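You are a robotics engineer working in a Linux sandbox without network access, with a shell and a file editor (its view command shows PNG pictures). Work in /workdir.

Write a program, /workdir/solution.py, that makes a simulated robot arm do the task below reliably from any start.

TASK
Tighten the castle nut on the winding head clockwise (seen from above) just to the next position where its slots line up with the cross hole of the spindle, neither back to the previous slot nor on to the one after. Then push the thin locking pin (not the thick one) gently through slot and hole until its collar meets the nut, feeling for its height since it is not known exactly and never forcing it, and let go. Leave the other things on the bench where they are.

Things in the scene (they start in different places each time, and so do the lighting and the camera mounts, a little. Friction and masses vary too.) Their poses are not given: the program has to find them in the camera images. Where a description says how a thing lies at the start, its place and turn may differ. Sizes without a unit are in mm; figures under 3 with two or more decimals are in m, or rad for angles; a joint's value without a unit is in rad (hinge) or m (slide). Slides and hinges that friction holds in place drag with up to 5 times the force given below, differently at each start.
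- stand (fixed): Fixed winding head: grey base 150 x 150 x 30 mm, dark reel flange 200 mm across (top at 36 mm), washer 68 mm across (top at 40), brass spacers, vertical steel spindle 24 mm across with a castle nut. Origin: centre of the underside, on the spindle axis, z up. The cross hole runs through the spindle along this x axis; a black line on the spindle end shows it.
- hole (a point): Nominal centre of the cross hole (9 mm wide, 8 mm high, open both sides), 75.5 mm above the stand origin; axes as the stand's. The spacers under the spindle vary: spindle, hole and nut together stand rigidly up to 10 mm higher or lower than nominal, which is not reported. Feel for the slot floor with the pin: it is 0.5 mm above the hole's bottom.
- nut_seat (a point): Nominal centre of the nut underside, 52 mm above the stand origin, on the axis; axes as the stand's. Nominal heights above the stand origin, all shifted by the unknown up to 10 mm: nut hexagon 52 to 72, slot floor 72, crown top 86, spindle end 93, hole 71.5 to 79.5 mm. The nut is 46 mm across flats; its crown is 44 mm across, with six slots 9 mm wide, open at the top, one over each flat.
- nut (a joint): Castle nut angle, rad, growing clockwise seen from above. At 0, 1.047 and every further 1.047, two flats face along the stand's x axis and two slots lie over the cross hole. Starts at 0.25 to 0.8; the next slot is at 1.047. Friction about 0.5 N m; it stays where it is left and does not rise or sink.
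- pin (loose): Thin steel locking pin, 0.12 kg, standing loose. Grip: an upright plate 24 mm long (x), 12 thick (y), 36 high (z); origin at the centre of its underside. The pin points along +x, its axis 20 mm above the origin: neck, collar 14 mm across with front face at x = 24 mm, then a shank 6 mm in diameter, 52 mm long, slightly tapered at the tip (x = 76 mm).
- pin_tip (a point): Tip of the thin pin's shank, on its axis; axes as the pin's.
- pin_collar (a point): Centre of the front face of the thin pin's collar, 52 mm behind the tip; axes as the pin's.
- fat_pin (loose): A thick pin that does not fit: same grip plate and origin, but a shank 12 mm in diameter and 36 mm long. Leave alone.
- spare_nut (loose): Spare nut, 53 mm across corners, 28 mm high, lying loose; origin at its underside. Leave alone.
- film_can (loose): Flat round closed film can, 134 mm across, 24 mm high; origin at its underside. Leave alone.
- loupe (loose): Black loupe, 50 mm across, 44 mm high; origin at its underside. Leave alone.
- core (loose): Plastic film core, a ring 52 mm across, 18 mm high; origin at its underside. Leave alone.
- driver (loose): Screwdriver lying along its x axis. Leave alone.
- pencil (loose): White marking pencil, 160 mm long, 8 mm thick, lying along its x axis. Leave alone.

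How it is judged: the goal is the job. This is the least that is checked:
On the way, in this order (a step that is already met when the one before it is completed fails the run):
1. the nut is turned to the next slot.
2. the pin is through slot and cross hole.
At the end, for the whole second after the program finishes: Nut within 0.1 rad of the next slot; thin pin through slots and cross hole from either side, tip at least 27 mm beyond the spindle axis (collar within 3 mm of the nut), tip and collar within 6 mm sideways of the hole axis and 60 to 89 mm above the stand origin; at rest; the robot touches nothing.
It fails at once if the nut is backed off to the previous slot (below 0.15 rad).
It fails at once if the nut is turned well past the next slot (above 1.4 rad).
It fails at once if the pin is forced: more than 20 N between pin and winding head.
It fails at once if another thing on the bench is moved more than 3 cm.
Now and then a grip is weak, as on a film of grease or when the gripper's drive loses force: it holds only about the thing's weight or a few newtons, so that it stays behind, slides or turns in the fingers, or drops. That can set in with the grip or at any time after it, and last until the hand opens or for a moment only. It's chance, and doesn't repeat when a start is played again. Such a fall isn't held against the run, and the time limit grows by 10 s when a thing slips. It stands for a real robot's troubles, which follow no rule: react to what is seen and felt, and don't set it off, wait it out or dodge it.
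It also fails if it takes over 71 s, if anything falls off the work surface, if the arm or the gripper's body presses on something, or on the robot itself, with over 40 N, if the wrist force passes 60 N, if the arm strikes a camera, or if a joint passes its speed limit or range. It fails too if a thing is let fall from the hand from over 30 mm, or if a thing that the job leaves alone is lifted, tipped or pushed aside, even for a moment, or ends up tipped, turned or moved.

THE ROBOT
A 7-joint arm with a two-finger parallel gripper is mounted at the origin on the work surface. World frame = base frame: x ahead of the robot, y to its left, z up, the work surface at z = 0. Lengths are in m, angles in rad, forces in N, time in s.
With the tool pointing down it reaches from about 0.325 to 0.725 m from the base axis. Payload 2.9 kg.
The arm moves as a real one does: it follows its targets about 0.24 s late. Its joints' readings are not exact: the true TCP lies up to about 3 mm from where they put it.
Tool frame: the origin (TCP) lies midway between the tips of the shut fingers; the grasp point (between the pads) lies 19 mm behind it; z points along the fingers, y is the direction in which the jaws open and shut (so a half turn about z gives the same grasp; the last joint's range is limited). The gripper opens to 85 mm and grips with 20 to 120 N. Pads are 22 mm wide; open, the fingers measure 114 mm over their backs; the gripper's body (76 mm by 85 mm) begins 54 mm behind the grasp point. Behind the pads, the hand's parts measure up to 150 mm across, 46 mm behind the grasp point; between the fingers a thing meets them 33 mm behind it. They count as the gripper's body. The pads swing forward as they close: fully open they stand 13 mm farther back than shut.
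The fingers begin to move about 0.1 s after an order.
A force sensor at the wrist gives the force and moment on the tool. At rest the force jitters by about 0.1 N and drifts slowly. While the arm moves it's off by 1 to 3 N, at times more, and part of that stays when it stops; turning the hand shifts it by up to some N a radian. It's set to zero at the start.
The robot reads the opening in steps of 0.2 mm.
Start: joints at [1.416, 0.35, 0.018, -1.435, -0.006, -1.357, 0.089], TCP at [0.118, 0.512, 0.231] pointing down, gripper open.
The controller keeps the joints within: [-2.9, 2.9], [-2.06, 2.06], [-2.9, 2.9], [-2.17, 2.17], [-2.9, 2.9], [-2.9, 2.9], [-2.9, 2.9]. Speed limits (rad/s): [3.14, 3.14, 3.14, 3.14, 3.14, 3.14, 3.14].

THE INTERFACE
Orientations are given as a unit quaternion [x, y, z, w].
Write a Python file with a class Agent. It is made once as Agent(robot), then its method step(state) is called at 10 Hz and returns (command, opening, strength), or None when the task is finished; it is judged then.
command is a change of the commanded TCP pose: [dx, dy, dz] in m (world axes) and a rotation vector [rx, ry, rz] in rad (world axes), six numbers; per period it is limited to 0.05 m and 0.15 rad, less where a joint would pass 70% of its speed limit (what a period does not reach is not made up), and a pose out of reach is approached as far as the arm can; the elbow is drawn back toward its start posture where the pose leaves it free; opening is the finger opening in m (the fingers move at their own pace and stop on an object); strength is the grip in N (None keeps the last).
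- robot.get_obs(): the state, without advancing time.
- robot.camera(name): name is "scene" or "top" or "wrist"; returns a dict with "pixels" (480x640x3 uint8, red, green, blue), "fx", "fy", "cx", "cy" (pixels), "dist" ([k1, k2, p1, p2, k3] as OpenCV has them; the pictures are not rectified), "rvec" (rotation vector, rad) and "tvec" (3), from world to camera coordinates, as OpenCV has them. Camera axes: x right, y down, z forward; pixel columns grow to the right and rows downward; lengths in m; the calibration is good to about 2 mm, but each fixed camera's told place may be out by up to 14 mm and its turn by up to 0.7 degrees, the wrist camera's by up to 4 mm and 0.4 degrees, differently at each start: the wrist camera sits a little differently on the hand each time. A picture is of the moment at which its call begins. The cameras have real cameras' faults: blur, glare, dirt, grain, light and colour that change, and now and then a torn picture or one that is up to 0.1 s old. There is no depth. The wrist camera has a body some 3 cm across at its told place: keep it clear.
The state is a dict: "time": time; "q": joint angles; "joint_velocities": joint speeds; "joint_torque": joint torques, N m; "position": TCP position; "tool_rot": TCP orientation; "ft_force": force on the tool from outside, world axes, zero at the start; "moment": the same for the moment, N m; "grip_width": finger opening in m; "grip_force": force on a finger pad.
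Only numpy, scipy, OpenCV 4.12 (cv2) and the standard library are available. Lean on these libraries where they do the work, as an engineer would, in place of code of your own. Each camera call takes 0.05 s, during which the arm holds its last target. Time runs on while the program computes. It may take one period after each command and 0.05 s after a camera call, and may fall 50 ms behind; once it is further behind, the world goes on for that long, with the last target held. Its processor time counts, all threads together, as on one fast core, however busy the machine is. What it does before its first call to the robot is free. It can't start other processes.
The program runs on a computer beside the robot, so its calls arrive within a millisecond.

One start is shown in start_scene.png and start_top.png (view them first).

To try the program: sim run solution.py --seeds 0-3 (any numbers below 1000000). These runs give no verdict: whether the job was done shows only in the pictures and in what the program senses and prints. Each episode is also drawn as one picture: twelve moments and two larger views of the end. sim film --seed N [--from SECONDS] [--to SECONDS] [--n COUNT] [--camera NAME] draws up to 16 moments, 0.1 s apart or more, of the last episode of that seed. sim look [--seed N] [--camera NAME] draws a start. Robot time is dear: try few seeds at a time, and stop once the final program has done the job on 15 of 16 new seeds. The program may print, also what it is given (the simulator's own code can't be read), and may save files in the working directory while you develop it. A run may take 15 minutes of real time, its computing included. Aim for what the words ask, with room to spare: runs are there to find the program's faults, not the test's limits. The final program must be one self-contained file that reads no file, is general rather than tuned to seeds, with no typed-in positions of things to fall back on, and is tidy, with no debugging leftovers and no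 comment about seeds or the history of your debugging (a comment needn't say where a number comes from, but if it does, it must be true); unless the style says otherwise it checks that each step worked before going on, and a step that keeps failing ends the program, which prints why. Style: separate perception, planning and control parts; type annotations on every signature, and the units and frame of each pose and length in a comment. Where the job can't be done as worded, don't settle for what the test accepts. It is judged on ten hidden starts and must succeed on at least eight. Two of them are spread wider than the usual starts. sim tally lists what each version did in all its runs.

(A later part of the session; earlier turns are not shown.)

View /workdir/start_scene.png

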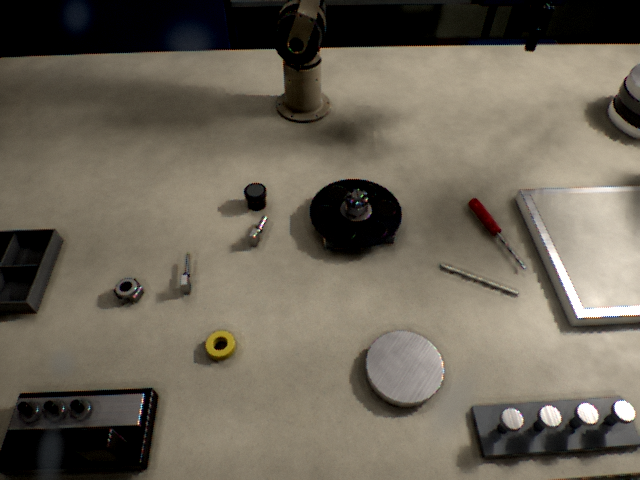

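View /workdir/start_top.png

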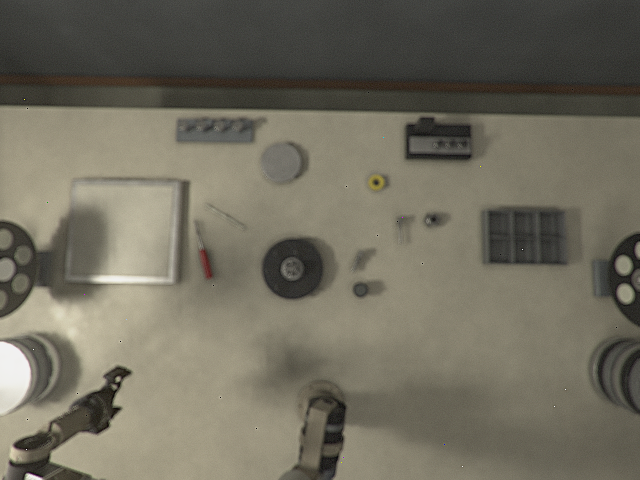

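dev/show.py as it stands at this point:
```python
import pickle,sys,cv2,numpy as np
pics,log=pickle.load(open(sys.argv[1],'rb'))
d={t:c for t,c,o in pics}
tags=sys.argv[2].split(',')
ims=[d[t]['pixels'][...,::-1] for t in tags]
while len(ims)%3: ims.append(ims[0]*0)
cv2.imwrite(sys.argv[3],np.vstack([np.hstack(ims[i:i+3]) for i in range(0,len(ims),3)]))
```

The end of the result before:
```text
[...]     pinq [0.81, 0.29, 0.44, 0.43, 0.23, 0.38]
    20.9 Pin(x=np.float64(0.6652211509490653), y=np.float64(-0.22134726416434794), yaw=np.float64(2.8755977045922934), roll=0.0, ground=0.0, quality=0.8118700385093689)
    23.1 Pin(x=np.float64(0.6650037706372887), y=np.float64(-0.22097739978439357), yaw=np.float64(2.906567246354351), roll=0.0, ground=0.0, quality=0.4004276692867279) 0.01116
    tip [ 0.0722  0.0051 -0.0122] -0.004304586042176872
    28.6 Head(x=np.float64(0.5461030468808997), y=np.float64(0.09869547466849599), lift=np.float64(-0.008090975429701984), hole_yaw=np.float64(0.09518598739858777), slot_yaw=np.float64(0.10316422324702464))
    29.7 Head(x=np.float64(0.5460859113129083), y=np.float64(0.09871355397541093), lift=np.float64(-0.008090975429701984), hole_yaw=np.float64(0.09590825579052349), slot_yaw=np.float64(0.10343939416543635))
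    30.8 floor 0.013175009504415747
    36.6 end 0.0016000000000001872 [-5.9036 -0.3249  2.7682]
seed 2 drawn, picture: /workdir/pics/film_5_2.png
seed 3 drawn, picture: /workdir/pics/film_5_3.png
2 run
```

```bash
cd /workdir; f=(data/p2_*); python3 dev/show.py ${f[0]} G1,G3,S,H,P0,P1,I0,I1,I2,I3,I4,E dev/m.png;python3 dev/show.py ${f[1]} G1,G3,S,H,P0,P1,I0,I1,I2,I3,I4,E dev/m2.png
cat > dev/log.py <<'E'
import pickle,sys,numpy as np
from scipy.spatial.transform import Rotation as R
np.set_printoptions(precision=2,suppress=True,linewidth=200,sign=' ',floatmode='fixed')
pics,log=pickle.load(open(sys.argv[1],'rb'))[:2]
t0,t1=float(sys.argv[2]),float(sys.argv[3])
for st,p,yaw,tag in log:
    if t0<=st['time']<=t1:
        m=R.from_quat(st['tool_rot']).as_matrix(); c,s=np.cos(yaw),np.sin(yaw); Z=np.array([[c,s,0],[-s,c,0],[0,0,1]])
        print('%.1f'%st['time'],tag,'z%.1f'%(p[2]*1e3),Z@(st['position']-p)*1e3,'%.3f %.3f'%(yaw,(np.arctan2(m[1,0],m[0,0])-yaw+np.pi)%(2*np.pi)-np.pi),Z@st['ft_force'],Z@st['moment'],'%.1f %.0f'%(st['grip_width']*1e3,st['grip_force']))
E
python3 dev/log.py ${f[0]} 7.5 13.5; python3 dev/log.py ${f[0]} 21 24;  python3 dev/log.py ${f[0]} 28.5 40
```

View /workdir/dev/m.png

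View /workdir/dev/m2.png

```text
7.5  z44.9 [ 0.26 -0.82  0.22] 0.132 0.000 [-0.04 -0.49 -0.48] [-0.00 -0.00 -0.00] 69.9 0
7.7  z44.9 [ 0.12 -0.84 -0.24] 0.132 0.000 [-0.16 -0.56 -0.23] [-0.00  0.00 -0.01] 69.9 0
7.8  z44.9 [-0.01 -0.86 -0.66] 0.132 0.000 [-0.11 -0.43 -0.25] [ 0.00  0.00 -0.00] 69.9 0
7.8  z44.9 [-0.14 -0.88 -1.05] 0.132 0.000 [-0.13 -0.62 -0.20] [ 0.01  0.00 -0.01] 69.9 0
8.0  z44.9 [-0.27 -0.91 -1.42] 0.132 0.000 [-0.14 -0.39 -0.13] [-0.00 -0.01 -0.00] 69.9 0
8.1  z44.9 [-0.38 -0.92 -1.78] 0.132 0.000 [-0.01 -0.52 -0.16] [-0.00 -0.00 -0.00] 69.9 0
8.2 close z44.9 [-0.51 -0.92 -2.03] 0.132 0.000 [-0.16 -0.48 -0.42] [-0.01  0.01 -0.00] 69.9 0
8.2 close z44.9 [-0.29 -0.91 -1.33] 0.132 0.000 [-0.21 -0.30 -0.34] [-0.00 -0.00 -0.01] 69.9 0
8.3 close z44.9 [-0.11 -0.88 -0.66] 0.132 0.000 [ 0.03 -0.52 -0.20] [-0.01 -0.01 -0.00] 69.9 0
8.4 close z44.9 [ 0.19 -0.83 -0.22] 0.132 0.000 [-0.04 -0.50 -0.28] [-0.00 -0.00 -0.00] 69.9 0
8.6 close z44.9 [ 0.26 -0.82  0.11] 0.132 0.000 [-0.09 -0.39 -0.36] [-0.00  0.00 -0.01] 69.9 0
8.7 close z44.9 [ 0.26 -0.81  0.20] 0.132 0.000 [-0.16 -0.40 -0.46] [-0.00  0.00 -0.00] 56.9 0
8.8 close z45.1 [ 0.20  0.07  0.24] 0.132 0.000 [-0.11 -1.51  8.09] [ 0.25 -0.19 -0.16] 45.6 26
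8.9 close z45.1 [ 0.22  0.01  0.30] 0.132 -0.000 [-0.47  0.25  0.26] [ 0.44  0.05 -0.15] 45.6 25
9.0 close z45.1 [ 0.23  0.01  0.27] 0.132 0.000 [-0.25  0.07  1.00] [ 0.38  0.05 -0.18] 45.6 25
9.1 close z45.1 [ 0.23 -0.00  0.24] 0.132 0.000 [-0.28  0.27  1.08] [ 0.43  0.05 -0.21] 45.6 25
9.2 close z45.2 [ 0.24 -0.02  0.22] 0.132 0.000 [-0.36  0.20  0.99] [ 0.45  0.05 -0.24] 45.6 25
9.3 close z45.2 [ 0.24 -0.03  0.19] 0.132 0.000 [-0.40  0.34  1.14] [ 0.49  0.05 -0.27] 45.6 25
9.4 close z45.2 [ 0.25 -0.05  0.16] 0.132 0.001 [-0.39  0.32  1.02] [ 0.51  0.05 -0.30] 45.6 25
9.5 close z45.2 [ 0.25 -0.07  0.14] 0.132 0.001 [-0.30  0.34  0.90] [ 0.53  0.03 -0.31] 45.6 25
9.6 close z45.3 [ 0.26 -0.08  0.13] 0.132 0.001 [-0.29  0.39  0.71] [ 0.55  0.02 -0.33] 45.6 25
9.7 close z45.3 [ 0.26 -0.10  0.11] 0.132 0.001 [-0.33  0.45  0.49] [ 0.56  0.01 -0.35] 45.6 25
9.8 close z45.3 [ 0.27 -0.12  0.10] 0.132 0.001 [-0.20  0.46  0.31] [ 0.57  0.02 -0.37] 45.6 25
9.9 close z45.3 [ 0.27 -0.13  0.10] 0.132 0.001 [-0.22  0.50  0.18] [ 0.58  0.03 -0.38] 45.6 25
10.0 close z45.3 [ 0.27 -0.15  0.10] 0.132 0.001 [-0.25  0.51 -0.15] [ 0.59  0.02 -0.39] 45.6 25
10.1 close z45.3 [ 0.27 -0.17  0.10] 0.132 0.001 [-0.09  0.56 -0.32] [ 0.59  0.02 -0.39] 45.6 25
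10.2 close z45.3 [ 0.28 -0.17  0.54] 0.132 0.001 [-0.53  0.31  1.62] [ 0.58  0.10 -0.43] 43.7 109
10.3 close z45.4 [ 0.29 -0.18  0.47] 0.132 0.001 [-0.63  0.09  2.82] [ 0.61  0.09 -0.44] 43.7 109
10.4 close z45.4 [ 0.30 -0.22  0.43] 0.132 0.001 [-0.68  0.79  1.97] [ 0.64  0.09 -0.43] 43.7 109
10.5 close z45.5 [ 0.32 -0.26  0.35] 0.132 0.001 [-0.74  1.32  3.29] [ 0.71  0.10 -0.42] 43.7 109
10.6 close z45.6 [ 0.33 -0.31  0.28] 0.132 0.001 [-0.70  1.63  3.34] [ 0.74  0.12 -0.41] 43.7 109
10.7 turn z45.7 [ 0.35 -0.35  0.20] 0.092 0.041 [-0.77  1.78  3.46] [ 0.78  0.15 -0.41] 43.7 109
10.8 turn z45.7 [ 0.38 -0.39  0.14] 0.052 0.080 [-0.77  2.10  3.30] [ 0.85  0.18 -0.29] 43.7 109
10.9 turn z45.8 [ 0.41 -0.42  0.06] 0.012 0.119 [-1.02  1.86  3.32] [ 0.84  0.23  0.00] 43.7 109
11.1 turn z45.8 [ 0.45 -0.44  0.06] -0.027 0.146 [-0.87  1.83  0.96] [ 1.15  0.28  1.01] 43.7 109
11.2 turn z45.7 [ 0.42 -0.50  0.21] -0.067 0.148 [ 1.86  2.55 -4.98] [ 1.24 -0.10  1.02] 43.7 108
11.2 turn z45.5 [ 0.30 -0.56  0.50] -0.107 0.152 [  5.32   3.31 -11.88] [ 1.24 -0.77  1.02] 43.7 107
11.3 turn z45.2 [ 0.14 -0.65  0.79] -0.147 0.154 [  8.06   4.13 -13.88] [ 1.33 -1.17  1.03] 43.7 107
11.4 turn z45.0 [ 0.06 -0.74  1.05] -0.187 0.155 [  6.71   3.94 -13.39] [ 1.30 -1.00  1.03] 43.7 107
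11.6 turn z44.8 [ 0.01 -0.82  1.24] -0.227 0.155 [  5.21   3.73 -10.89] [ 1.21 -0.63  1.03] 43.7 107
11.7 turn z44.6 [ 0.00 -0.88  1.38] -0.266 0.155 [ 3.64  2.98 -8.52] [ 1.08 -0.24  1.02] 43.7 108
11.8 turn z44.5 [ 0.04 -0.93  1.47] -0.306 0.155 [ 1.38  2.76 -6.16] [ 0.92  0.13  1.02] 43.7 108
11.8 turn z44.4 [ 0.07 -0.99  1.56] -0.346 0.155 [ 0.75  2.71 -5.12] [ 0.87  0.24  1.02] 43.7 108
11.9 turn z44.3 [ 0.12 -1.06  1.63] -0.386 0.155 [ 0.31  2.90 -3.92] [ 0.81  0.34  1.02] 43.7 108
12.1 turn z44.2 [ 0.18 -1.10  1.67] -0.426 0.155 [-0.39  1.89 -3.10] [ 0.75  0.41  1.02] 43.7 108
12.2 turn z44.2 [ 0.20 -1.14  1.70] -0.426 0.115 [-0.61  1.83 -2.17] [ 0.70  0.45  1.01] 43.7 108
12.2 turn z44.2 [ 0.23 -1.19  1.71] -0.426 0.077 [-0.94  1.68 -1.28] [ 0.67  0.47  1.01] 43.7 108
12.3 turn z44.2 [ 0.26 -1.22  1.71] -0.426 0.044 [-1.22  1.49 -0.72] [ 0.61  0.50  1.01] 43.7 109
12.4 turn z44.2 [ 0.27 -1.22  1.66] -0.426 0.024 [-1.57  0.73  1.31] [ 0.74  0.51  1.00] 43.7 109
12.6 turn z44.3 [ 0.33 -1.21  1.55] -0.426 0.013 [-2.73 -0.04  4.11] [ 0.76  0.65  1.00] 43.7 109
12.7 turn z44.4 [ 0.43 -1.22  1.39] -0.426 0.006 [-3.97 -0.06  6.16] [ 0.69  0.88  0.99] 43.7 109
12.8 turn z44.6 [ 0.49 -1.18  1.18] -0.426 0.003 [-3.65 -1.44  9.28] [ 0.28  0.79  0.99] 43.7 110
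12.8 turn z44.9 [ 0.61 -1.13  0.88] -0.426 0.001 [-5.27 -2.01 12.84] [ 0.32  1.04  0.99] 43.7 110
12.9 open z44.9 [ 0.62 -1.12  0.85] -0.426 0.001 [-6.45 -2.51 16.16] [ 0.29  1.26  0.99] 43.7 111
13.1 open z44.9 [ 0.62 -1.10  0.81] -0.426 0.001 [-8.13 -3.49 20.58] [ 0.28  1.52  0.99] 43.7 111
13.2 open z44.9 [ 1.87 -2.12  0.32] -0.426 -0.019 [-0.23 -0.77  1.44] [-0.02  0.00 -0.00] 56.9 0
13.3 open z44.9 [ 3.03 -2.98 -0.24] -0.426 -0.016 [-0.28 -1.39  0.76] [-0.03  0.01  0.00] 69.6 0
13.4 open z44.9 [ 3.68 -3.51 -1.17] -0.426 -0.014 [-0.06 -0.90  0.25] [-0.02  0.02 -0.00] 69.9 0
13.5 open z44.9 [ 3.08 -3.63 -1.49] -0.426 -0.011 [ 0.34 -0.18 -0.45] [-0.02 -0.01 -0.00] 69.9 0
21.1  z46.8 [  3.56   1.30  13.43] -3.405 0.039 [ 0.50  0.17 -0.08] [ 0.01  0.00  0.00] 28.1 0
21.2  z37.9 [  3.34   1.37  20.98] -3.406 0.040 [ 0.09  0.18  0.25] [ 0.04 -0.01  0.01] 28.1 0
21.3  z29.1 [  3.22   1.67  25.74] -3.406 0.039 [ 0.74 -0.17  0.13] [ 0.00  0.00  0.00] 28.1 0
21.4  z20.2 [  3.28   2.65  28.28] -3.407 0.038 [ 0.80  0.11 -0.06] [ 0.00  0.00  0.01] 28.1 0
21.5  z11.4 [  3.33   3.84  29.70] -3.407 0.037 [-0.06 -0.62  0.10] [ 0.01 -0.01  0.00] 28.1 0
21.6  z7.0 [  3.45   4.38  25.57] -3.408 0.036 [ 0.79  0.11  0.41] [ 0.01 -0.00  0.00] 28.1 0
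21.7  z7.0 [  3.68   4.64  16.76] -3.408 0.035 [ 0.38  0.11  0.40] [ 0.00 -0.00 -0.00] 28.1 0
21.8  z7.0 [ 3.94  4.85  9.26] -3.408 0.034 [ 0.22 -0.14 -0.58] [ 0.01  0.00  0.00] 28.1 0
21.9  z7.0 [ 4.06  4.99  4.62] -3.408 0.034 [ 0.20 -0.14 -0.45] [ 0.01  0.00 -0.00] 28.1 0
22.0  z7.0 [ 4.00  5.04  2.40] -3.408 0.034 [ 0.41  0.18 -0.40] [ 0.01  0.00  0.00] 28.1 0
22.1  z7.0 [ 3.96  5.03  1.35] -3.408 0.034 [ 0.28  0.11 -0.39] [ 0.00  0.00 -0.00] 28.1 0
22.2  z7.0 [ 3.96  5.02  0.84] -3.408 0.034 [ 0.38  0.23 -0.20] [ 0.01  0.00 -0.00] 28.1 0
22.3 pick z7.0 [ 3.97  5.00  0.57] -3.408 0.034 [ 0.43  0.03 -0.12] [ 0.01  0.01 -0.01] 28.1 0
22.4 pick z7.0 [ 4.00  4.98  0.38] -3.408 0.034 [ 0.40  0.12 -0.09] [ 0.00  0.00  0.00] 28.1 0
22.5 pick z7.0 [ 4.06  4.84  0.35] -3.408 0.035 [ 0.07  0.23  0.03] [-0.01  0.01  0.01] 14.7 0
22.6 pick z7.0 [ 3.97  4.58  0.47] -3.408 0.035 [ 0.58 -0.21 -0.14] [-0.02 -0.00 -0.00] 11.2 47
22.7 pick z7.0 [ 4.03  4.53  0.46] -3.408 0.035 [ 0.40 -0.00  1.48] [-0.01 -0.02  0.00] 11.2 47
22.8 pick z7.0 [ 4.03  4.53  0.46] -3.408 0.035 [ 0.38  0.05  1.29] [-0.00 -0.02  0.00] 11.2 47
22.9 pick z7.0 [ 4.03  4.53  0.46] -3.408 0.035 [ 0.32  0.14  1.09] [ 0.01 -0.01 -0.00] 11.2 47
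23.0 pick z7.0 [ 4.03  4.54  0.46] -3.408 0.035 [ 0.41  0.14  1.27] [ 0.01 -0.01  0.00] 11.2 47
23.1 pick z15.6 [ 4.03  4.53 -8.11] -3.408 0.035 [ 0.38  0.13  1.15] [ 0.02 -0.02  0.00] 11.2 47
23.3 pick z32.7 [  4.03   4.53 -25.25] -3.408 0.035 [ 0.32  0.03  1.20] [ 0.00 -0.01  0.00] 11.2 47
23.4 pick z49.9 [  4.22   4.47 -42.39] -3.408 0.035 [-1.15  0.33  0.53] [ 0.05  0.14 -0.00] 11.2 47
23.5 pick z67.0 [  8.39   3.28 -58.24] -3.408 0.034 [ 0.82 -0.42 -3.42] [ 0.00 -0.03  0.00] 11.2 47
23.6 pick z84.1 [  7.96   3.05 -61.80] -3.408 0.034 [ 0.42  0.37 -2.58] [ 0.01  0.01 -0.00] 11.2 47
23.7 pick z101.3 [  4.75   3.46 -60.06] -3.408 0.034 [-0.35  0.86 -1.08] [ 0.03  0.09 -0.00] 11.2 47
23.8 pick z118.4 [  3.95   3.78 -58.85] -3.408 0.034 [ 0.44 -0.20 -1.20] [ 0.01  0.01  0.01] 11.2 46
23.9 pick z127.0 [  3.78   4.37 -50.09] -3.408 0.034 [-0.02 -1.17 -0.57] [ 0.00  0.00  0.00] 11.2 46
24.0  z126.8 [ -1.51   9.89 -32.84] -3.343 -0.030 [ 0.52  0.36 -1.38] [-0.01  0.01  0.00] 11.2 46
28.6  z76.0 [-6.40 -3.00  1.00] 0.104 0.034 [ 0.05 -0.42 -1.23] [ 0.00 -0.00 -0.00] 11.2 46
28.7  z74.5 [-8.42 -2.82  2.49] 0.104 0.034 [ 0.09 -0.46 -1.11] [ 0.00  0.01  0.00] 11.2 46
28.8  z73.0 [-10.21  -2.70   3.75] 0.104 0.034 [-0.14 -0.31 -1.24] [ 0.00  0.01 -0.00] 11.2 46
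28.9  z71.5 [-11.56  -2.67   4.53] 0.104 0.034 [-0.15 -0.40 -1.34] [-0.00  0.01  0.01] 11.2 46
29.0  z70.8 [-11.23  -2.74   4.16] 0.104 0.034 [-0.01 -0.53 -1.22] [ 0.01  0.00 -0.00] 11.2 46
29.1  z70.8 [-9.31 -2.84  2.86] 0.104 0.034 [-0.02 -0.29 -1.30] [ 0.00  0.00  0.00] 11.2 46
29.2  z70.8 [-7.69 -2.97  1.68] 0.104 0.034 [ 0.01 -0.31 -1.22] [ 0.00  0.00 -0.00] 11.2 46
29.3  z70.8 [-6.63 -3.05  0.93] 0.104 0.034 [-0.01 -0.57 -0.83] [ 0.00 -0.00 -0.01] 11.2 46
29.4  z70.8 [-6.07 -3.07  0.57] 0.104 0.034 [ 0.23 -0.24 -0.95] [ 0.00  0.00 -0.00] 11.2 46
29.5  z70.8 [-5.78 -3.07  0.40] 0.104 0.034 [-0.01 -0.28 -1.09] [-0.00  0.00  0.00] 11.2 46
29.6  z70.8 [-5.65 -3.07  0.33] 0.104 0.034 [ 0.22 -0.23 -1.14] [ 0.00  0.00 -0.00] 11.2 46
29.7 feel z70.8 [-5.59 -3.07  0.29] 0.104 0.034 [ 0.16 -0.20 -1.02] [ 0.00 -0.00  0.00] 11.2 46
29.9 feel z70.8 [-5.54 -3.07  0.26] 0.104 0.034 [ 0.23 -0.23 -1.00] [ 0.00  0.01 -0.00] 11.2 46
30.0 feel z70.8 [-5.53 -3.07  0.25] 0.104 0.034 [ 0.14 -0.31 -1.05] [-0.00  0.00  0.00] 11.2 46
30.1 feel z70.0 [-5.51 -3.08  1.05] 0.104 0.034 [ 0.15 -0.19 -1.06] [ 0.01  0.01 -0.00] 11.2 46
30.2 feel z69.2 [-5.50 -3.08  1.83] 0.104 0.034 [ 0.14 -0.27 -0.95] [ 0.00 -0.00 -0.01] 11.2 46
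30.3 feel z68.4 [-5.65 -3.10  2.38] 0.104 0.034 [-0.20 -0.43 -0.85] [-0.00  0.02 -0.00] 11.2 46
30.4 feel z67.6 [-5.44 -3.06  2.72] 0.104 0.034 [ 0.07 -0.47 -1.08] [ 0.01  0.00 -0.00] 11.2 46
30.5 feel z66.8 [-5.26 -3.03  2.96] 0.104 0.034 [ 0.10 -0.56 -1.32] [ 0.01  0.00 -0.00] 11.2 46
30.6 feel z66.0 [-5.04 -2.98  3.14] 0.104 0.034 [ 0.12 -0.54 -1.11] [ 0.00  0.01 -0.00] 11.2 46
30.7 feel z65.2 [-4.79 -2.93  3.31] 0.104 0.034 [ 0.15 -0.28 -1.12] [ 0.00  0.01  0.00] 11.2 46
30.8 touched z65.2 [-4.44 -2.94  2.78] 0.104 0.034 [-0.13 -0.34  0.69] [-0.01 -0.05 -0.01] 11.2 47
30.9 touched z65.2 [-4.04 -3.09  2.21] 0.104 0.023 [-0.02 -0.94  1.31] [-0.11 -0.10 -0.05] 11.2 47
31.0 touched z65.2 [-3.89 -4.24  1.66] 0.104 0.024 [-0.02 -0.64 -0.29] [-0.06 -0.05 -0.03] 11.2 47
31.1 touched z68.8 [-3.90 -5.79 -2.49] 0.104 0.023 [ 0.33 -0.43 -1.11] [ 0.01 -0.00 -0.01] 11.2 46
31.2 touched z68.8 [-4.06 -5.07 -2.60] 0.104 0.026 [ 0.17 -0.75 -0.93] [-0.13 -0.02 -0.07] 11.2 46
31.3 touched z68.8 [-4.15 -4.83 -2.49] 0.104 0.028 [ 0.36 -1.74 -0.58] [-0.28 -0.07 -0.11] 11.2 47
31.4 touched z68.8 [-4.87 -4.50 -2.40] 0.104 0.029 [ 0.84 -2.01  0.07] [-0.33 -0.17 -0.13] 11.2 47
31.5 touched z68.8 [-6.40 -2.84 -2.52] 0.104 0.042 [ 0.02 -0.02 -1.11] [ 0.00  0.02 -0.00] 11.2 46
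31.6 touched z68.8 [-6.96 -1.61 -2.51] 0.104 0.042 [ 0.25 -0.36 -0.79] [ 0.01 -0.00 -0.00] 11.2 46
31.7 touched z68.8 [-7.24 -1.18 -2.22] 0.104 0.042 [ 0.20 -0.17 -1.13] [ 0.01 -0.00  0.00] 11.2 46
31.8 push z68.8 [-7.20 -1.32 -1.55] 0.104 0.041 [ 0.15 -0.29 -1.18] [ 0.01 -0.01 -0.00] 11.2 46
31.9 push z68.8 [-7.21 -1.81 -0.99] 0.104 0.039 [ 0.11 -0.48 -1.36] [ 0.00  0.00  0.00] 11.2 46
32.0 push z68.8 [-6.96 -2.04 -0.64] 0.104 0.038 [ 0.25 -0.60 -1.12] [ 0.01 -0.01 -0.01] 11.2 46
32.1 push z68.8 [-6.51 -2.20 -0.19] 0.104 0.037 [ 0.12 -0.42 -1.05] [ 0.01  0.00  0.00] 11.2 46
32.2 push z68.8 [-6.40 -2.43  0.03] 0.104 0.036 [ 0.12 -0.29 -1.37] [ 0.01  0.01 -0.00] 11.2 46
32.3 push z68.8 [-6.30 -2.65  0.23] 0.104 0.035 [-0.01 -0.39 -1.37] [ 0.01  0.00 -0.00] 11.2 46
32.4 push z68.8 [-6.16 -2.83  0.46] 0.104 0.034 [-0.07 -0.36 -1.22] [ 0.01  0.00 -0.00] 11.2 46
32.5 push z68.8 [-5.99 -2.99  0.69] 0.104 0.034 [-0.22 -0.45 -1.19] [-0.00  0.01 -0.00] 11.2 46
32.6 push z68.8 [-5.98 -3.17  0.94] 0.104 0.034 [-0.02 -0.43 -1.11] [ 0.01  0.01 -0.00] 11.2 46
32.7 push z68.8 [-5.92 -3.33  1.17] 0.104 0.033 [ 0.04 -0.32 -1.10] [ 0.01  0.01  0.00] 11.2 46
32.8 push z68.8 [-5.80 -3.47  1.39] 0.104 0.033 [-0.10 -0.24 -1.03] [ 0.00 -0.00 -0.01] 11.2 46
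32.9 push z68.8 [-5.70 -3.60  1.62] 0.104 0.033 [ 0.14 -0.41 -1.11] [-0.00  0.00 -0.00] 11.2 46
33.0 push z68.8 [-5.61 -3.71  1.85] 0.104 0.033 [ 0.00 -0.26 -1.12] [ 0.00  0.00  0.00] 11.2 46
33.1 push z68.8 [-5.67 -3.87  1.48] 0.104 0.032 [-0.06 -0.20 -0.90] [ 0.01  0.00 -0.00] 11.2 46
33.2 push z68.8 [-5.80 -3.71  1.00] 0.104 0.033 [ 0.11 -0.27 -1.11] [ 0.01  0.00 -0.00] 11.2 46
33.3 push z68.8 [-6.08 -3.49  0.65] 0.104 0.033 [ 0.05 -0.53 -0.97] [ 0.00  0.01  0.00] 11.2 46
33.4 push z68.8 [-6.15 -3.31  0.45] 0.104 0.034 [ 0.12 -0.38 -1.18] [ 0.01  0.00 -0.00] 11.2 46
33.5 push z68.8 [-6.18 -3.18  0.34] 0.104 0.034 [ 0.08 -0.44 -1.00] [ 0.01  0.01 -0.00] 11.2 46
33.6 push z68.8 [-6.20 -3.10  0.28] 0.104 0.034 [ 0.07 -0.17 -1.23] [ 0.00  0.00 -0.00] 11.2 46
33.7 push z68.8 [-6.21 -3.07  0.26] 0.104 0.034 [ 0.11 -0.18 -1.12] [ 0.01  0.00 -0.00] 11.2 46
33.8 push z68.8 [-6.20 -3.06  0.25] 0.104 0.034 [ 0.09 -0.15 -1.07] [ 0.00  0.01 -0.00] 11.2 46
33.9 push z68.8 [-6.21 -3.07  0.24] 0.104 0.034 [-0.01 -0.17 -1.19] [-0.01  0.01 -0.00] 11.2 46
34.0 push z68.8 [-6.20 -3.07  0.24] 0.104 0.034 [ 0.07 -0.31 -1.09] [ 0.00  0.01 -0.00] 11.2 46
34.1 push z68.8 [-6.21 -3.07  0.24] 0.104 0.034 [ 0.06 -0.32 -1.19] [ 0.00  0.00 -0.00] 11.2 46
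34.2 push z68.8 [-6.20 -3.09  0.24] 0.104 0.034 [ 0.12 -0.23 -1.11] [ 0.00  0.00 -0.01] 11.2 46
34.3 push z68.8 [-6.21 -3.08  0.24] 0.104 0.034 [ 0.27 -0.20 -1.13] [ 0.00  0.00  0.00] 11.2 46
34.4 push z68.8 [-6.21 -3.09  0.24] 0.104 0.034 [-0.02 -0.25 -1.09] [ 0.01 -0.00  0.00] 11.2 46
34.5 push z68.8 [-6.20 -3.08  0.24] 0.104 0.034 [ 0.28 -0.11 -1.15] [ 0.01  0.01 -0.01] 11.2 46
34.6 push z68.8 [-6.21 -3.08  0.24] 0.104 0.034 [ 0.12 -0.19 -1.21] [ 0.00  0.00  0.00] 11.2 46
34.7 push z68.8 [-6.21 -3.09  0.24] 0.104 0.034 [ 0.15 -0.34 -1.20] [ 0.01  0.01  0.00] 11.2 46
34.8 push z68.8 [-6.21 -3.09  0.24] 0.104 0.034 [ 0.10 -0.19 -1.22] [ 0.00  0.00  0.00] 11.2 46
34.9 push z68.8 [-6.20 -3.09  0.24] 0.104 0.034 [ 0.20 -0.27 -1.06] [ 0.01  0.00 -0.01] 11.2 46
35.0 push z68.8 [-6.21 -3.09  0.24] 0.104 0.034 [ 0.12 -0.22 -1.31] [ 0.00  0.00  0.00] 11.2 46
35.1 push z68.8 [-6.20 -3.09  0.24] 0.104 0.034 [ 0.11 -0.29 -1.15] [ 0.00  0.00 -0.01] 11.2 46
35.2 push z68.8 [-6.21 -3.09  0.24] 0.104 0.034 [ 0.07 -0.34 -1.23] [ 0.00 -0.00 -0.00] 11.2 46
35.3 push z68.8 [-6.20 -3.08  0.24] 0.104 0.034 [ 0.08 -0.29 -1.18] [ 0.01  0.01 -0.00] 11.2 46
35.4 push z68.8 [-6.20 -3.09  0.24] 0.104 0.034 [ 0.01 -0.26 -1.17] [ 0.00  0.00  0.00] 11.2 46
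35.5 push z68.8 [-6.20 -3.08  0.24] 0.104 0.034 [-0.11 -0.12 -1.04] [ 0.01  0.01 -0.00] 11.2 46
35.6 push z68.8 [-6.20 -3.07  0.24] 0.104 0.034 [ 0.11 -0.38 -1.09] [-0.00  0.01 -0.01] 11.2 46
35.7 push z68.8 [-6.81 -3.06  0.24] 0.104 0.034 [ 0.23 -0.38 -1.06] [-0.00  0.00 -0.00] 11.2 46
35.8 push z68.8 [-7.40 -3.04  0.25] 0.104 0.034 [ 0.19 -0.39 -0.97] [-0.00  0.01 -0.00] 11.2 46
35.9 push z68.8 [-7.82 -2.95  0.24] 0.104 0.035 [ 0.03 -0.12 -0.90] [ 0.00 -0.00 -0.00] 11.2 46
36.0 push z68.8 [-8.05 -2.83  0.25] 0.104 0.035 [ 0.12 -0.19 -1.07] [ 0.00  0.00 -0.00] 11.2 46
36.1 push z68.8 [-8.17 -2.70  0.26] 0.104 0.035 [ 0.12 -0.28 -1.09] [ 0.00 -0.00  0.00] 11.2 46
36.2 push z68.8 [-8.25 -2.56  0.26] 0.104 0.035 [-0.03 -0.25 -1.09] [ 0.01  0.00 -0.00] 11.2 46
36.3 push z68.8 [-8.36 -2.46  0.27] 0.104 0.036 [-0.17 -0.08 -1.03] [ 0.01  0.05  0.01] 11.2 46
36.4 push z68.8 [-9.20 -2.88  0.24] 0.104 0.038 [-0.81 -0.21 -1.03] [ 0.02  0.11 -0.00] 11.2 46
36.5 push z68.8 [-9.80 -2.96  0.00] 0.104 0.038 [-2.88 -0.33 -0.21] [ 0.00  0.47 -0.00] 11.2 47
36.6 seated z68.8 [-9.53 -2.54 -0.10] 0.104 0.038 [-5.74 -0.21  1.59] [ 0.01  0.85  0.00] 11.2 47
36.7 seated z68.8 [-9.33 -2.63 -0.17] 0.104 0.038 [-8.18  1.58  3.07] [ 0.34  1.22  0.12] 11.2 47
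36.8 seated z68.8 [-9.28 -2.57 -0.20] 0.104 0.037 [-9.58  1.59  4.27] [ 0.36  1.38  0.13] 11.2 47
36.9 seated z68.8 [-9.25 -2.58 -0.21] 0.104 0.037 [-10.18   1.60   4.74] [ 0.37  1.46  0.14] 11.2 47
37.0 seated z68.8 [-9.23 -2.57 -0.21] 0.104 0.037 [-10.43   1.68   4.97] [ 0.37  1.50  0.14] 11.2 47
37.2 seated z68.8 [-9.23 -2.57 -0.22] 0.104 0.037 [-10.58   1.64   5.15] [ 0.37  1.52  0.14] 11.2 47
37.3 seated z68.8 [-5.02 -3.14  0.82] 0.104 0.031 [-0.05 -0.45  0.71] [-0.01  0.02 -0.01] 24.6 0
37.4 seated z68.8 [-4.86 -3.82  0.82] 0.104 0.030 [ 0.31 -0.41  0.37] [-0.01 -0.01 -0.00] 35.0 0
37.5 seated z68.8 [-4.88 -3.81  0.75] 0.104 0.030 [ 0.20 -0.47  0.11] [-0.00  0.01  0.00] 35.0 0
37.6 seated z68.8 [-4.88 -3.59  0.71] 0.104 0.031 [ 0.16 -0.23 -0.02] [ 0.00  0.00 -0.00] 35.0 0
37.7 seated z68.8 [-4.95 -3.52  0.49] 0.104 0.031 [ 0.15 -0.36 -0.15] [ 0.00  0.01 -0.01] 35.0 0
37.8  z74.7 [-4.96 -3.48 -5.41] 0.104 0.032 [ 0.16 -0.41  0.03] [-0.00  0.00 -0.00] 35.0 0
37.9  z86.3 [ -4.96  -3.45 -17.09] 0.104 0.032 [ 0.10 -0.31 -0.08] [-0.00  0.00  0.00] 35.0 0
38.0  z98.0 [ -4.56  -3.36 -28.18] 0.104 0.032 [ 0.42 -0.46  0.02] [ 0.01 -0.02 -0.01] 35.0 0
38.1  z109.7 [ -5.84  -3.55 -36.16] 0.104 0.032 [-0.00  0.04 -1.16] [ 0.01  0.01 -0.00] 35.0 0
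38.2  z121.3 [ -5.44  -3.78 -38.48] 0.104 0.033 [ 0.05 -0.36 -0.08] [-0.01  0.00  0.00] 35.0 0
38.3  z133.0 [ -5.15  -3.83 -39.00] 0.104 0.033 [-0.54  0.28 -0.32] [-0.01 -0.00  0.00] 35.0 0
38.4  z138.8 [ -5.06  -3.55 -33.19] 0.104 0.033 [-0.46  0.35 -0.37] [ 0.01  0.00 -0.01] 35.0 0
38.5  z138.8 [ -5.02  -3.33 -21.56] 0.104 0.034 [ 0.36 -1.11  0.69] [ 0.00 -0.00 -0.00] 35.0 0
38.6  z138.8 [ -4.98  -3.22 -11.68] 0.104 0.034 [ 0.02 -1.11  0.63] [ 0.01  0.00 -0.00] 35.0 0
38.7  z138.8 [-5.15 -3.25 -5.54] 0.104 0.034 [ 0.23 -0.35 -0.08] [ 0.00 -0.00 -0.00] 35.0 0
38.8  z138.8 [-5.43 -3.35 -2.53] 0.104 0.034 [-0.17 -0.37 -0.12] [-0.00  0.01 -0.01] 35.0 0
38.9  z138.8 [-5.58 -3.42 -1.12] 0.104 0.034 [-0.44 -0.42 -0.17] [-0.00  0.01 -0.00] 35.0 0
39.0  z138.8 [-5.63 -3.18 -0.47] 0.104 0.034 [-0.02 -0.23  0.09] [ 0.00 -0.00 -0.00] 35.0 0
```

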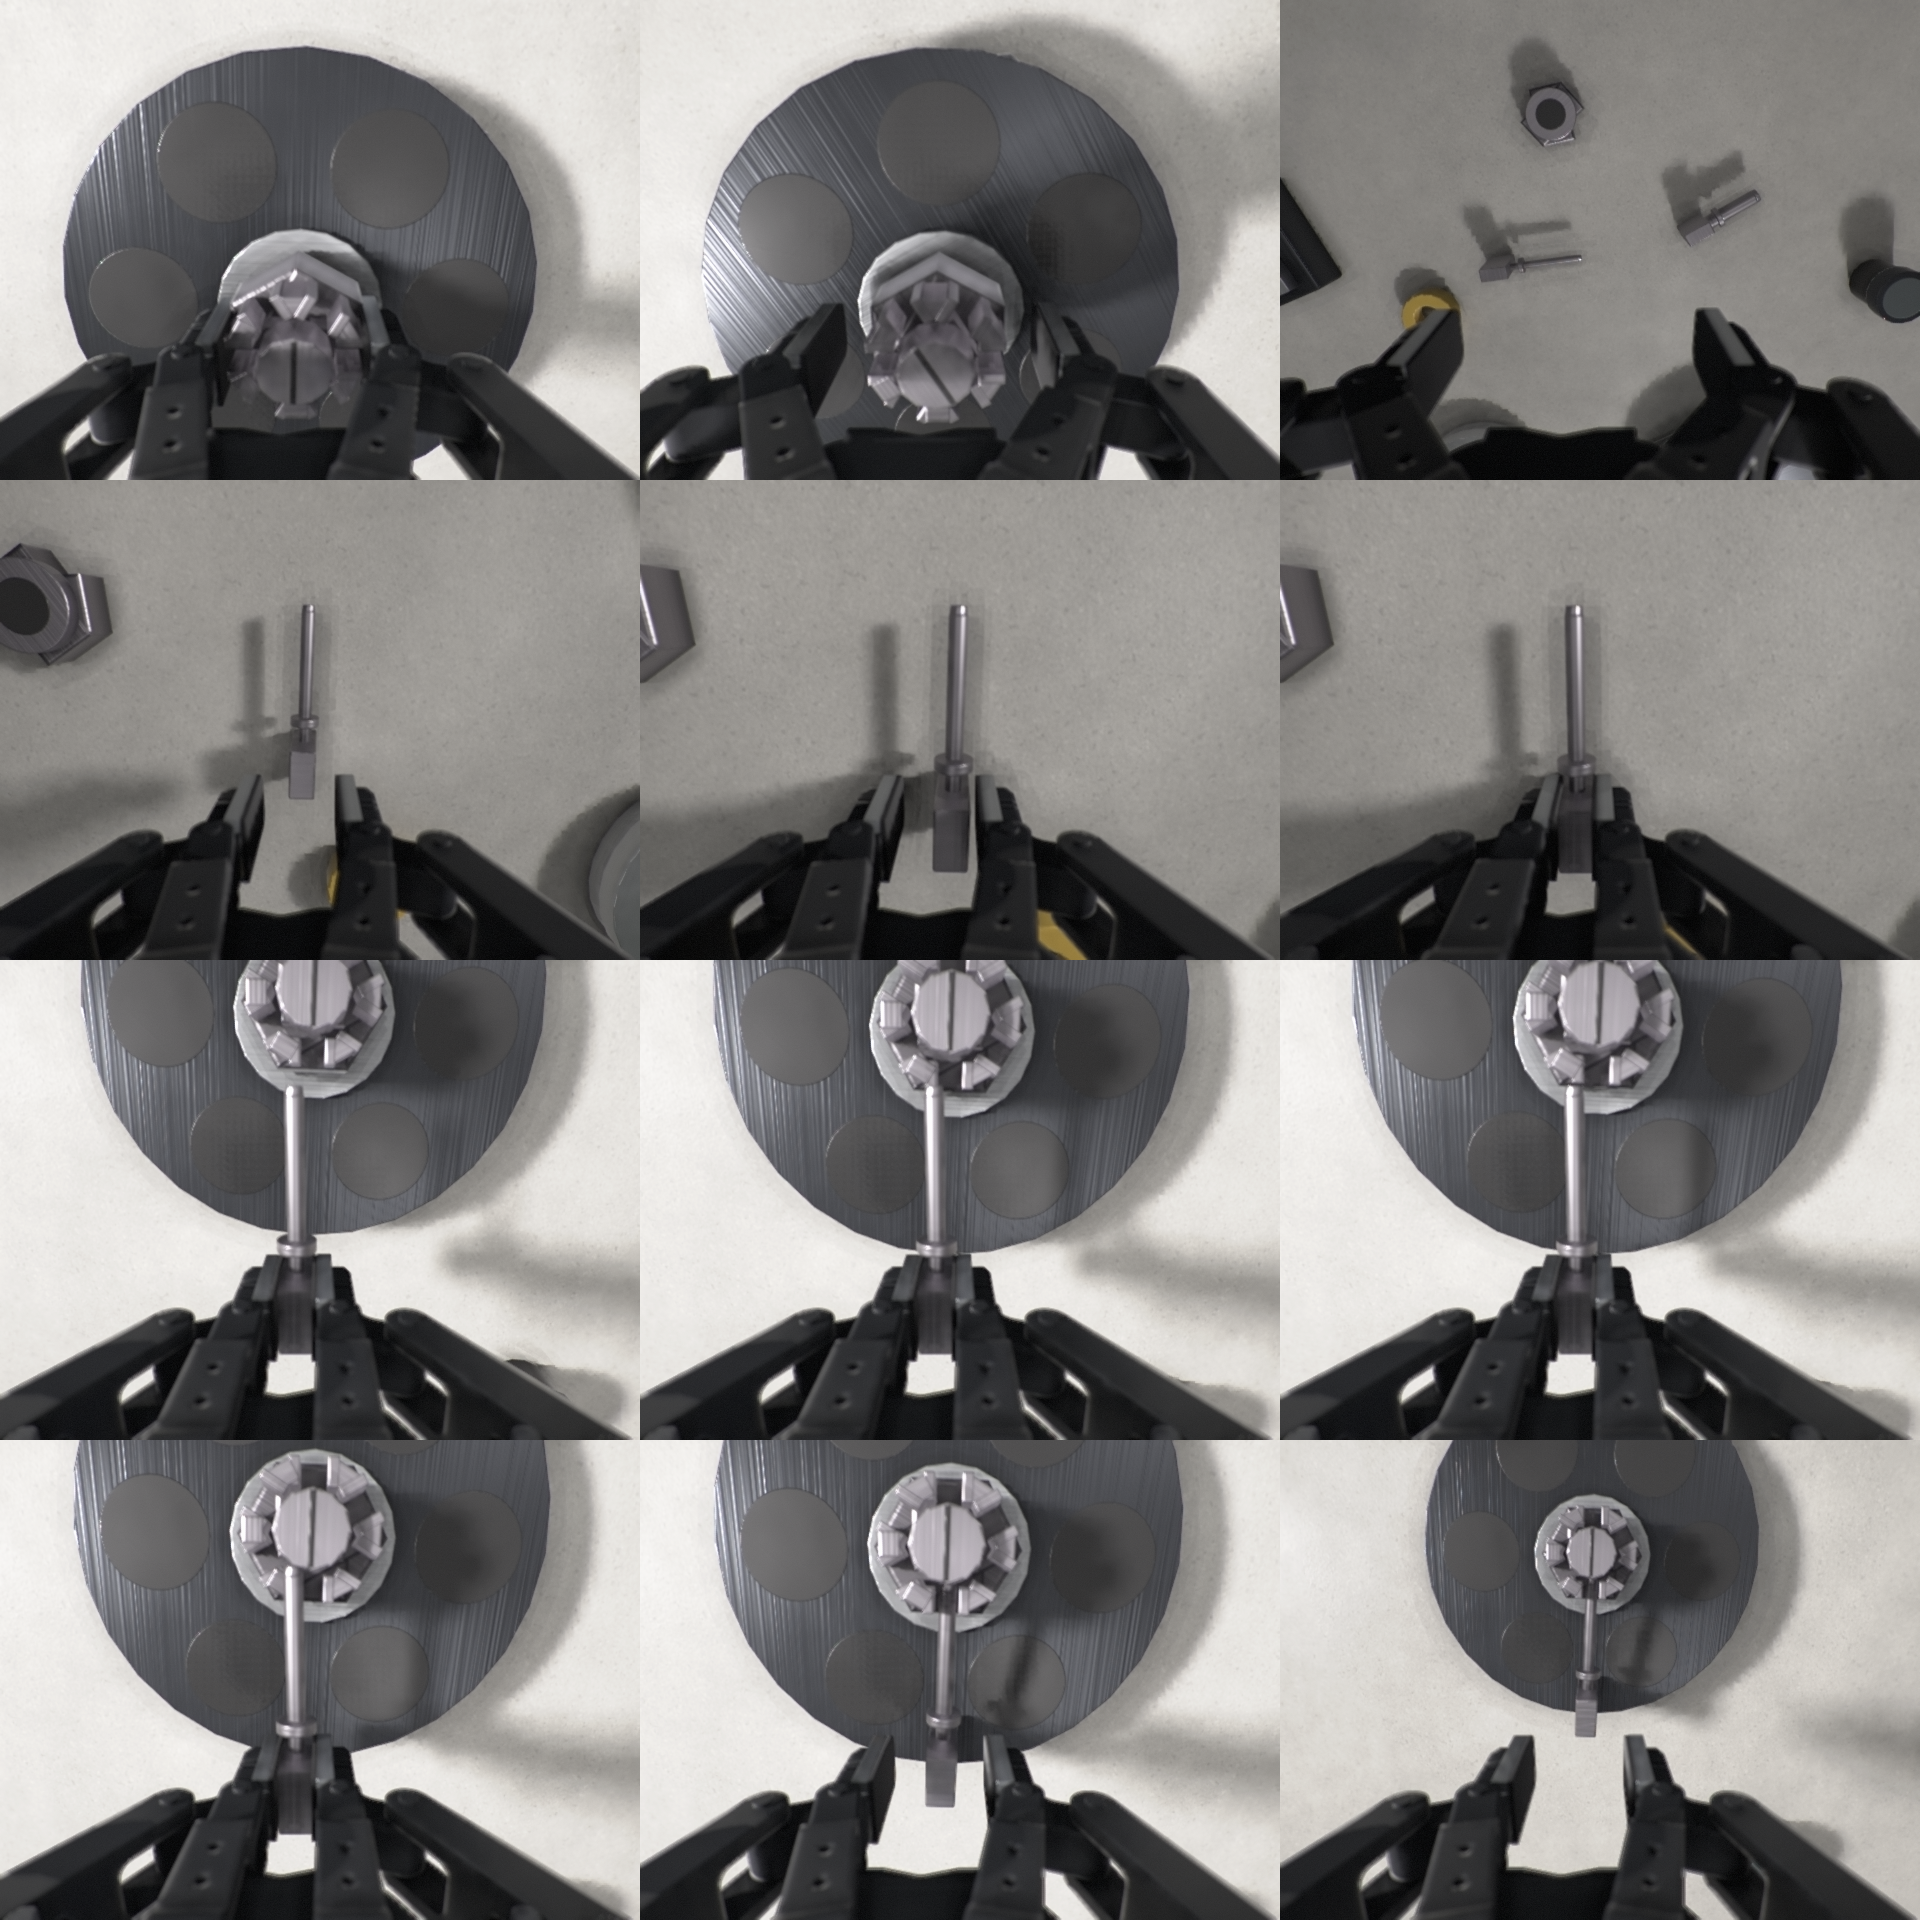

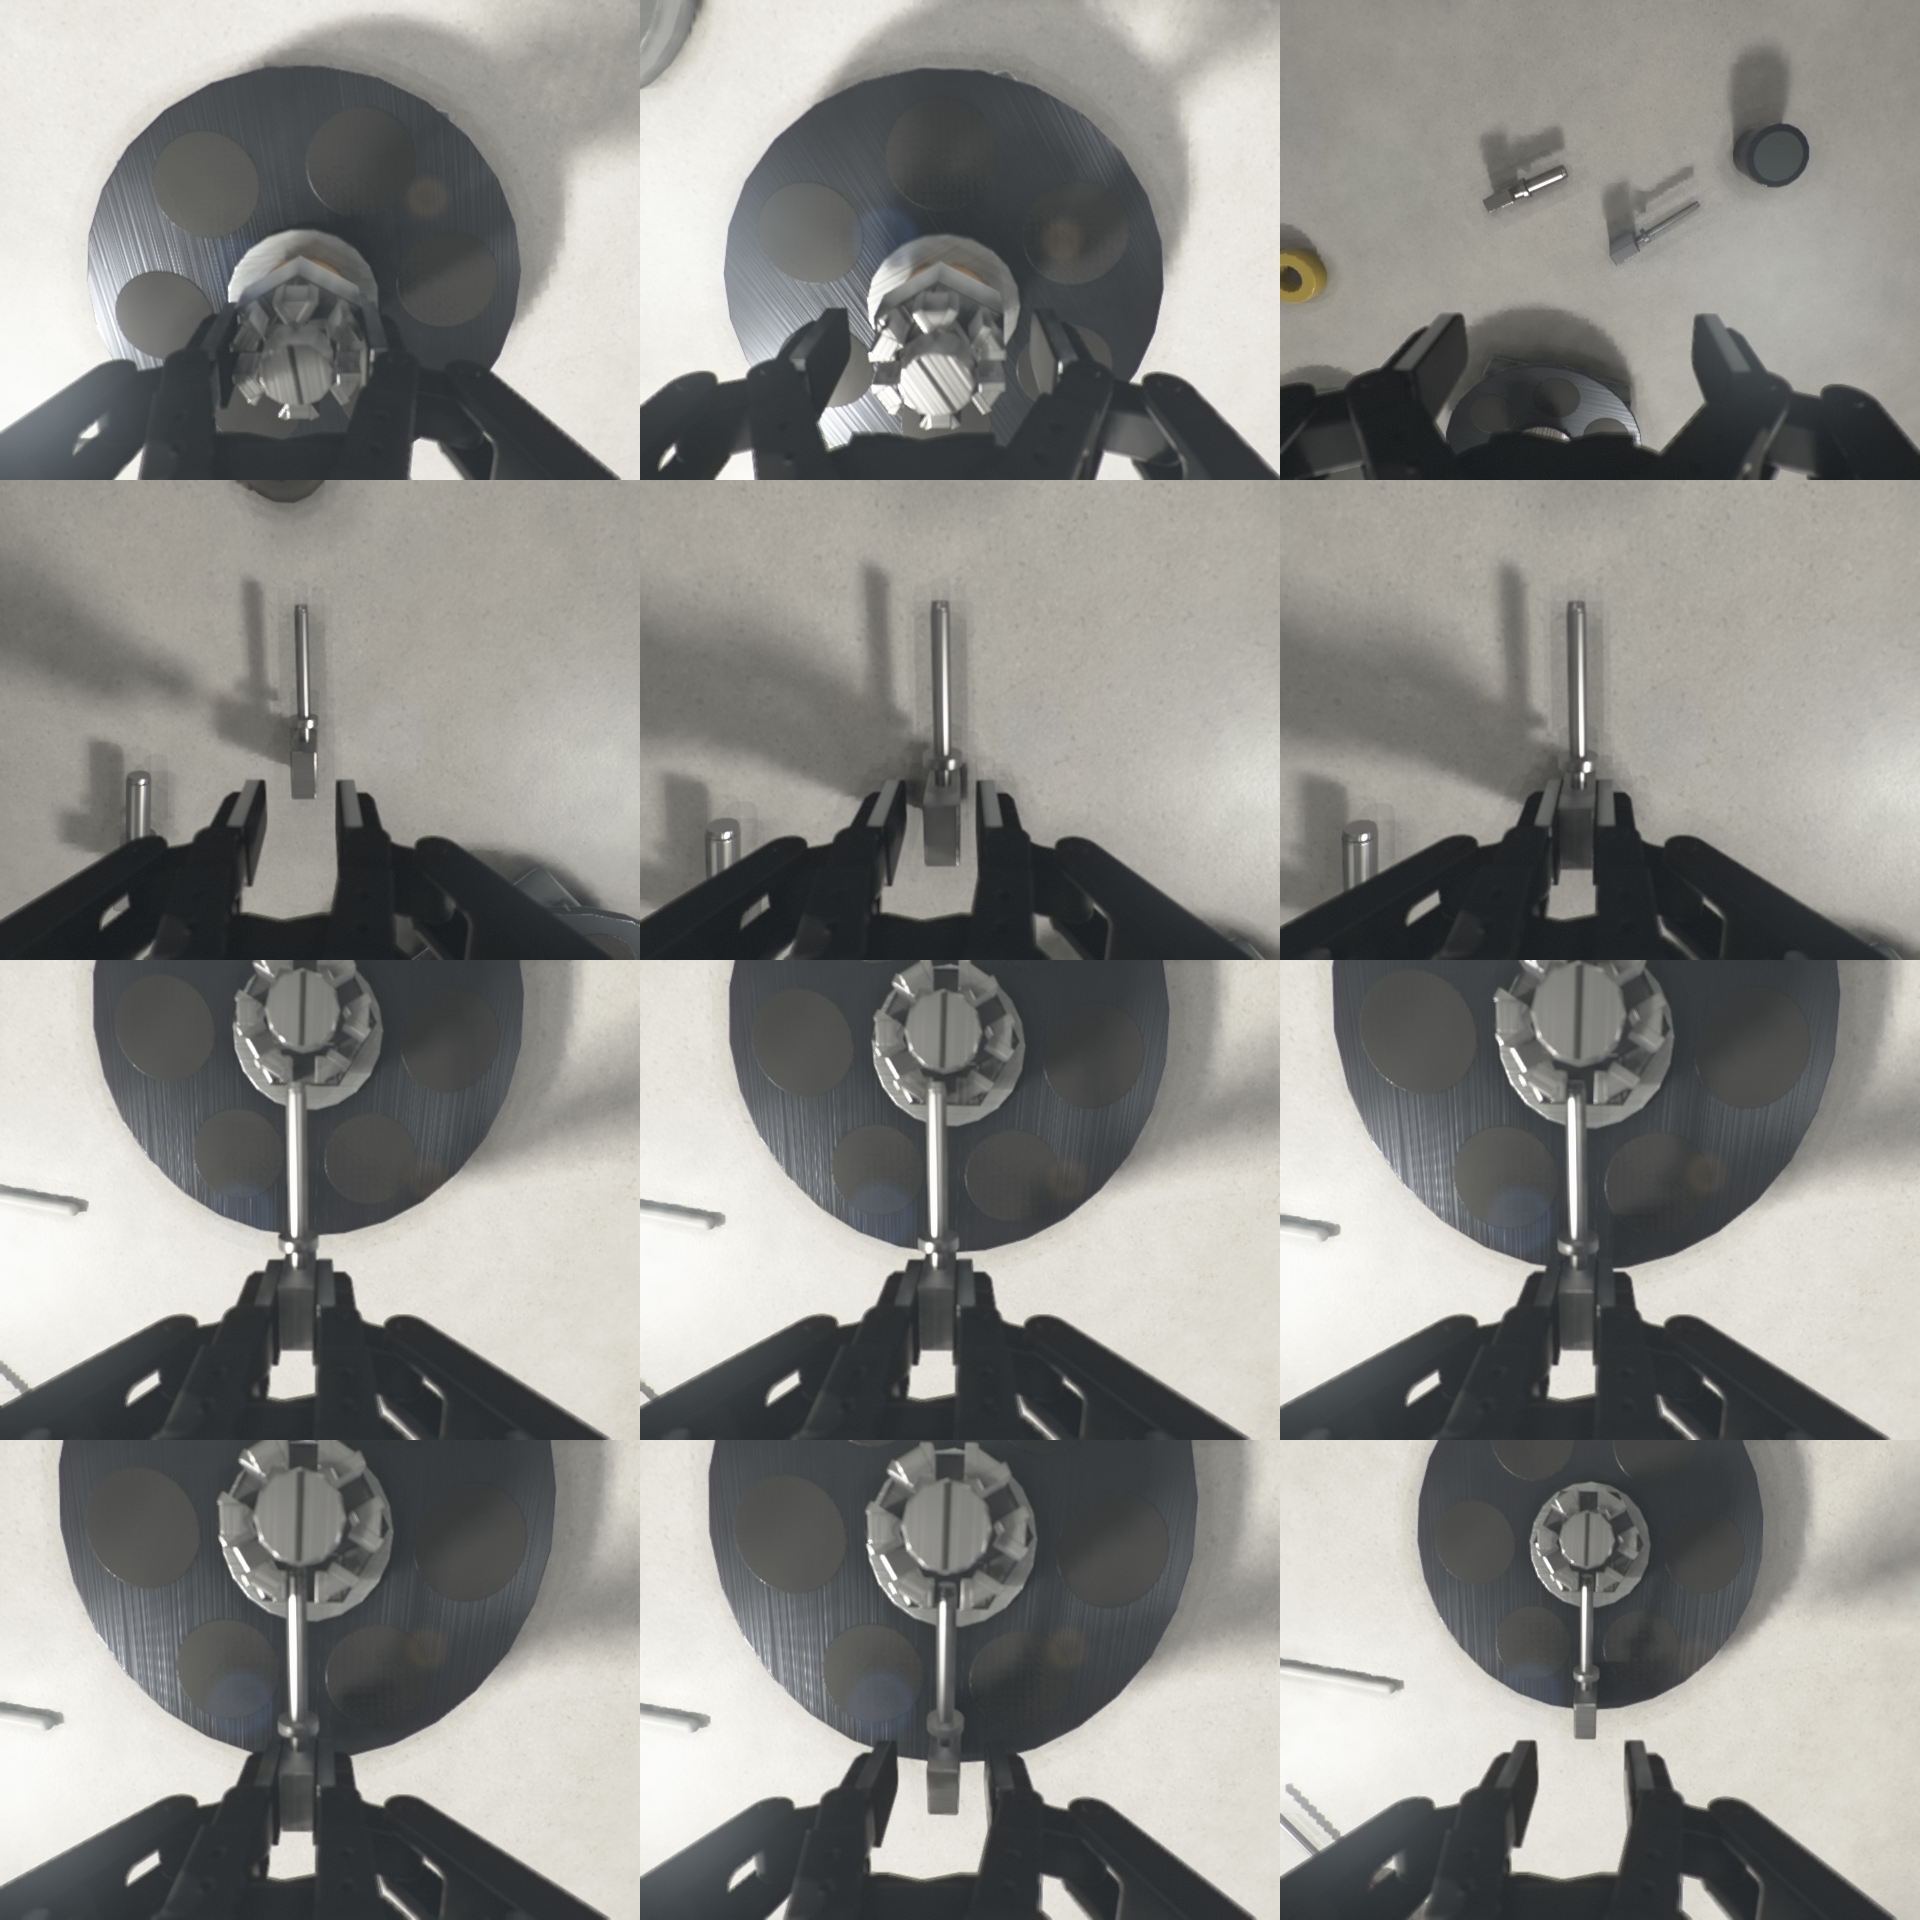

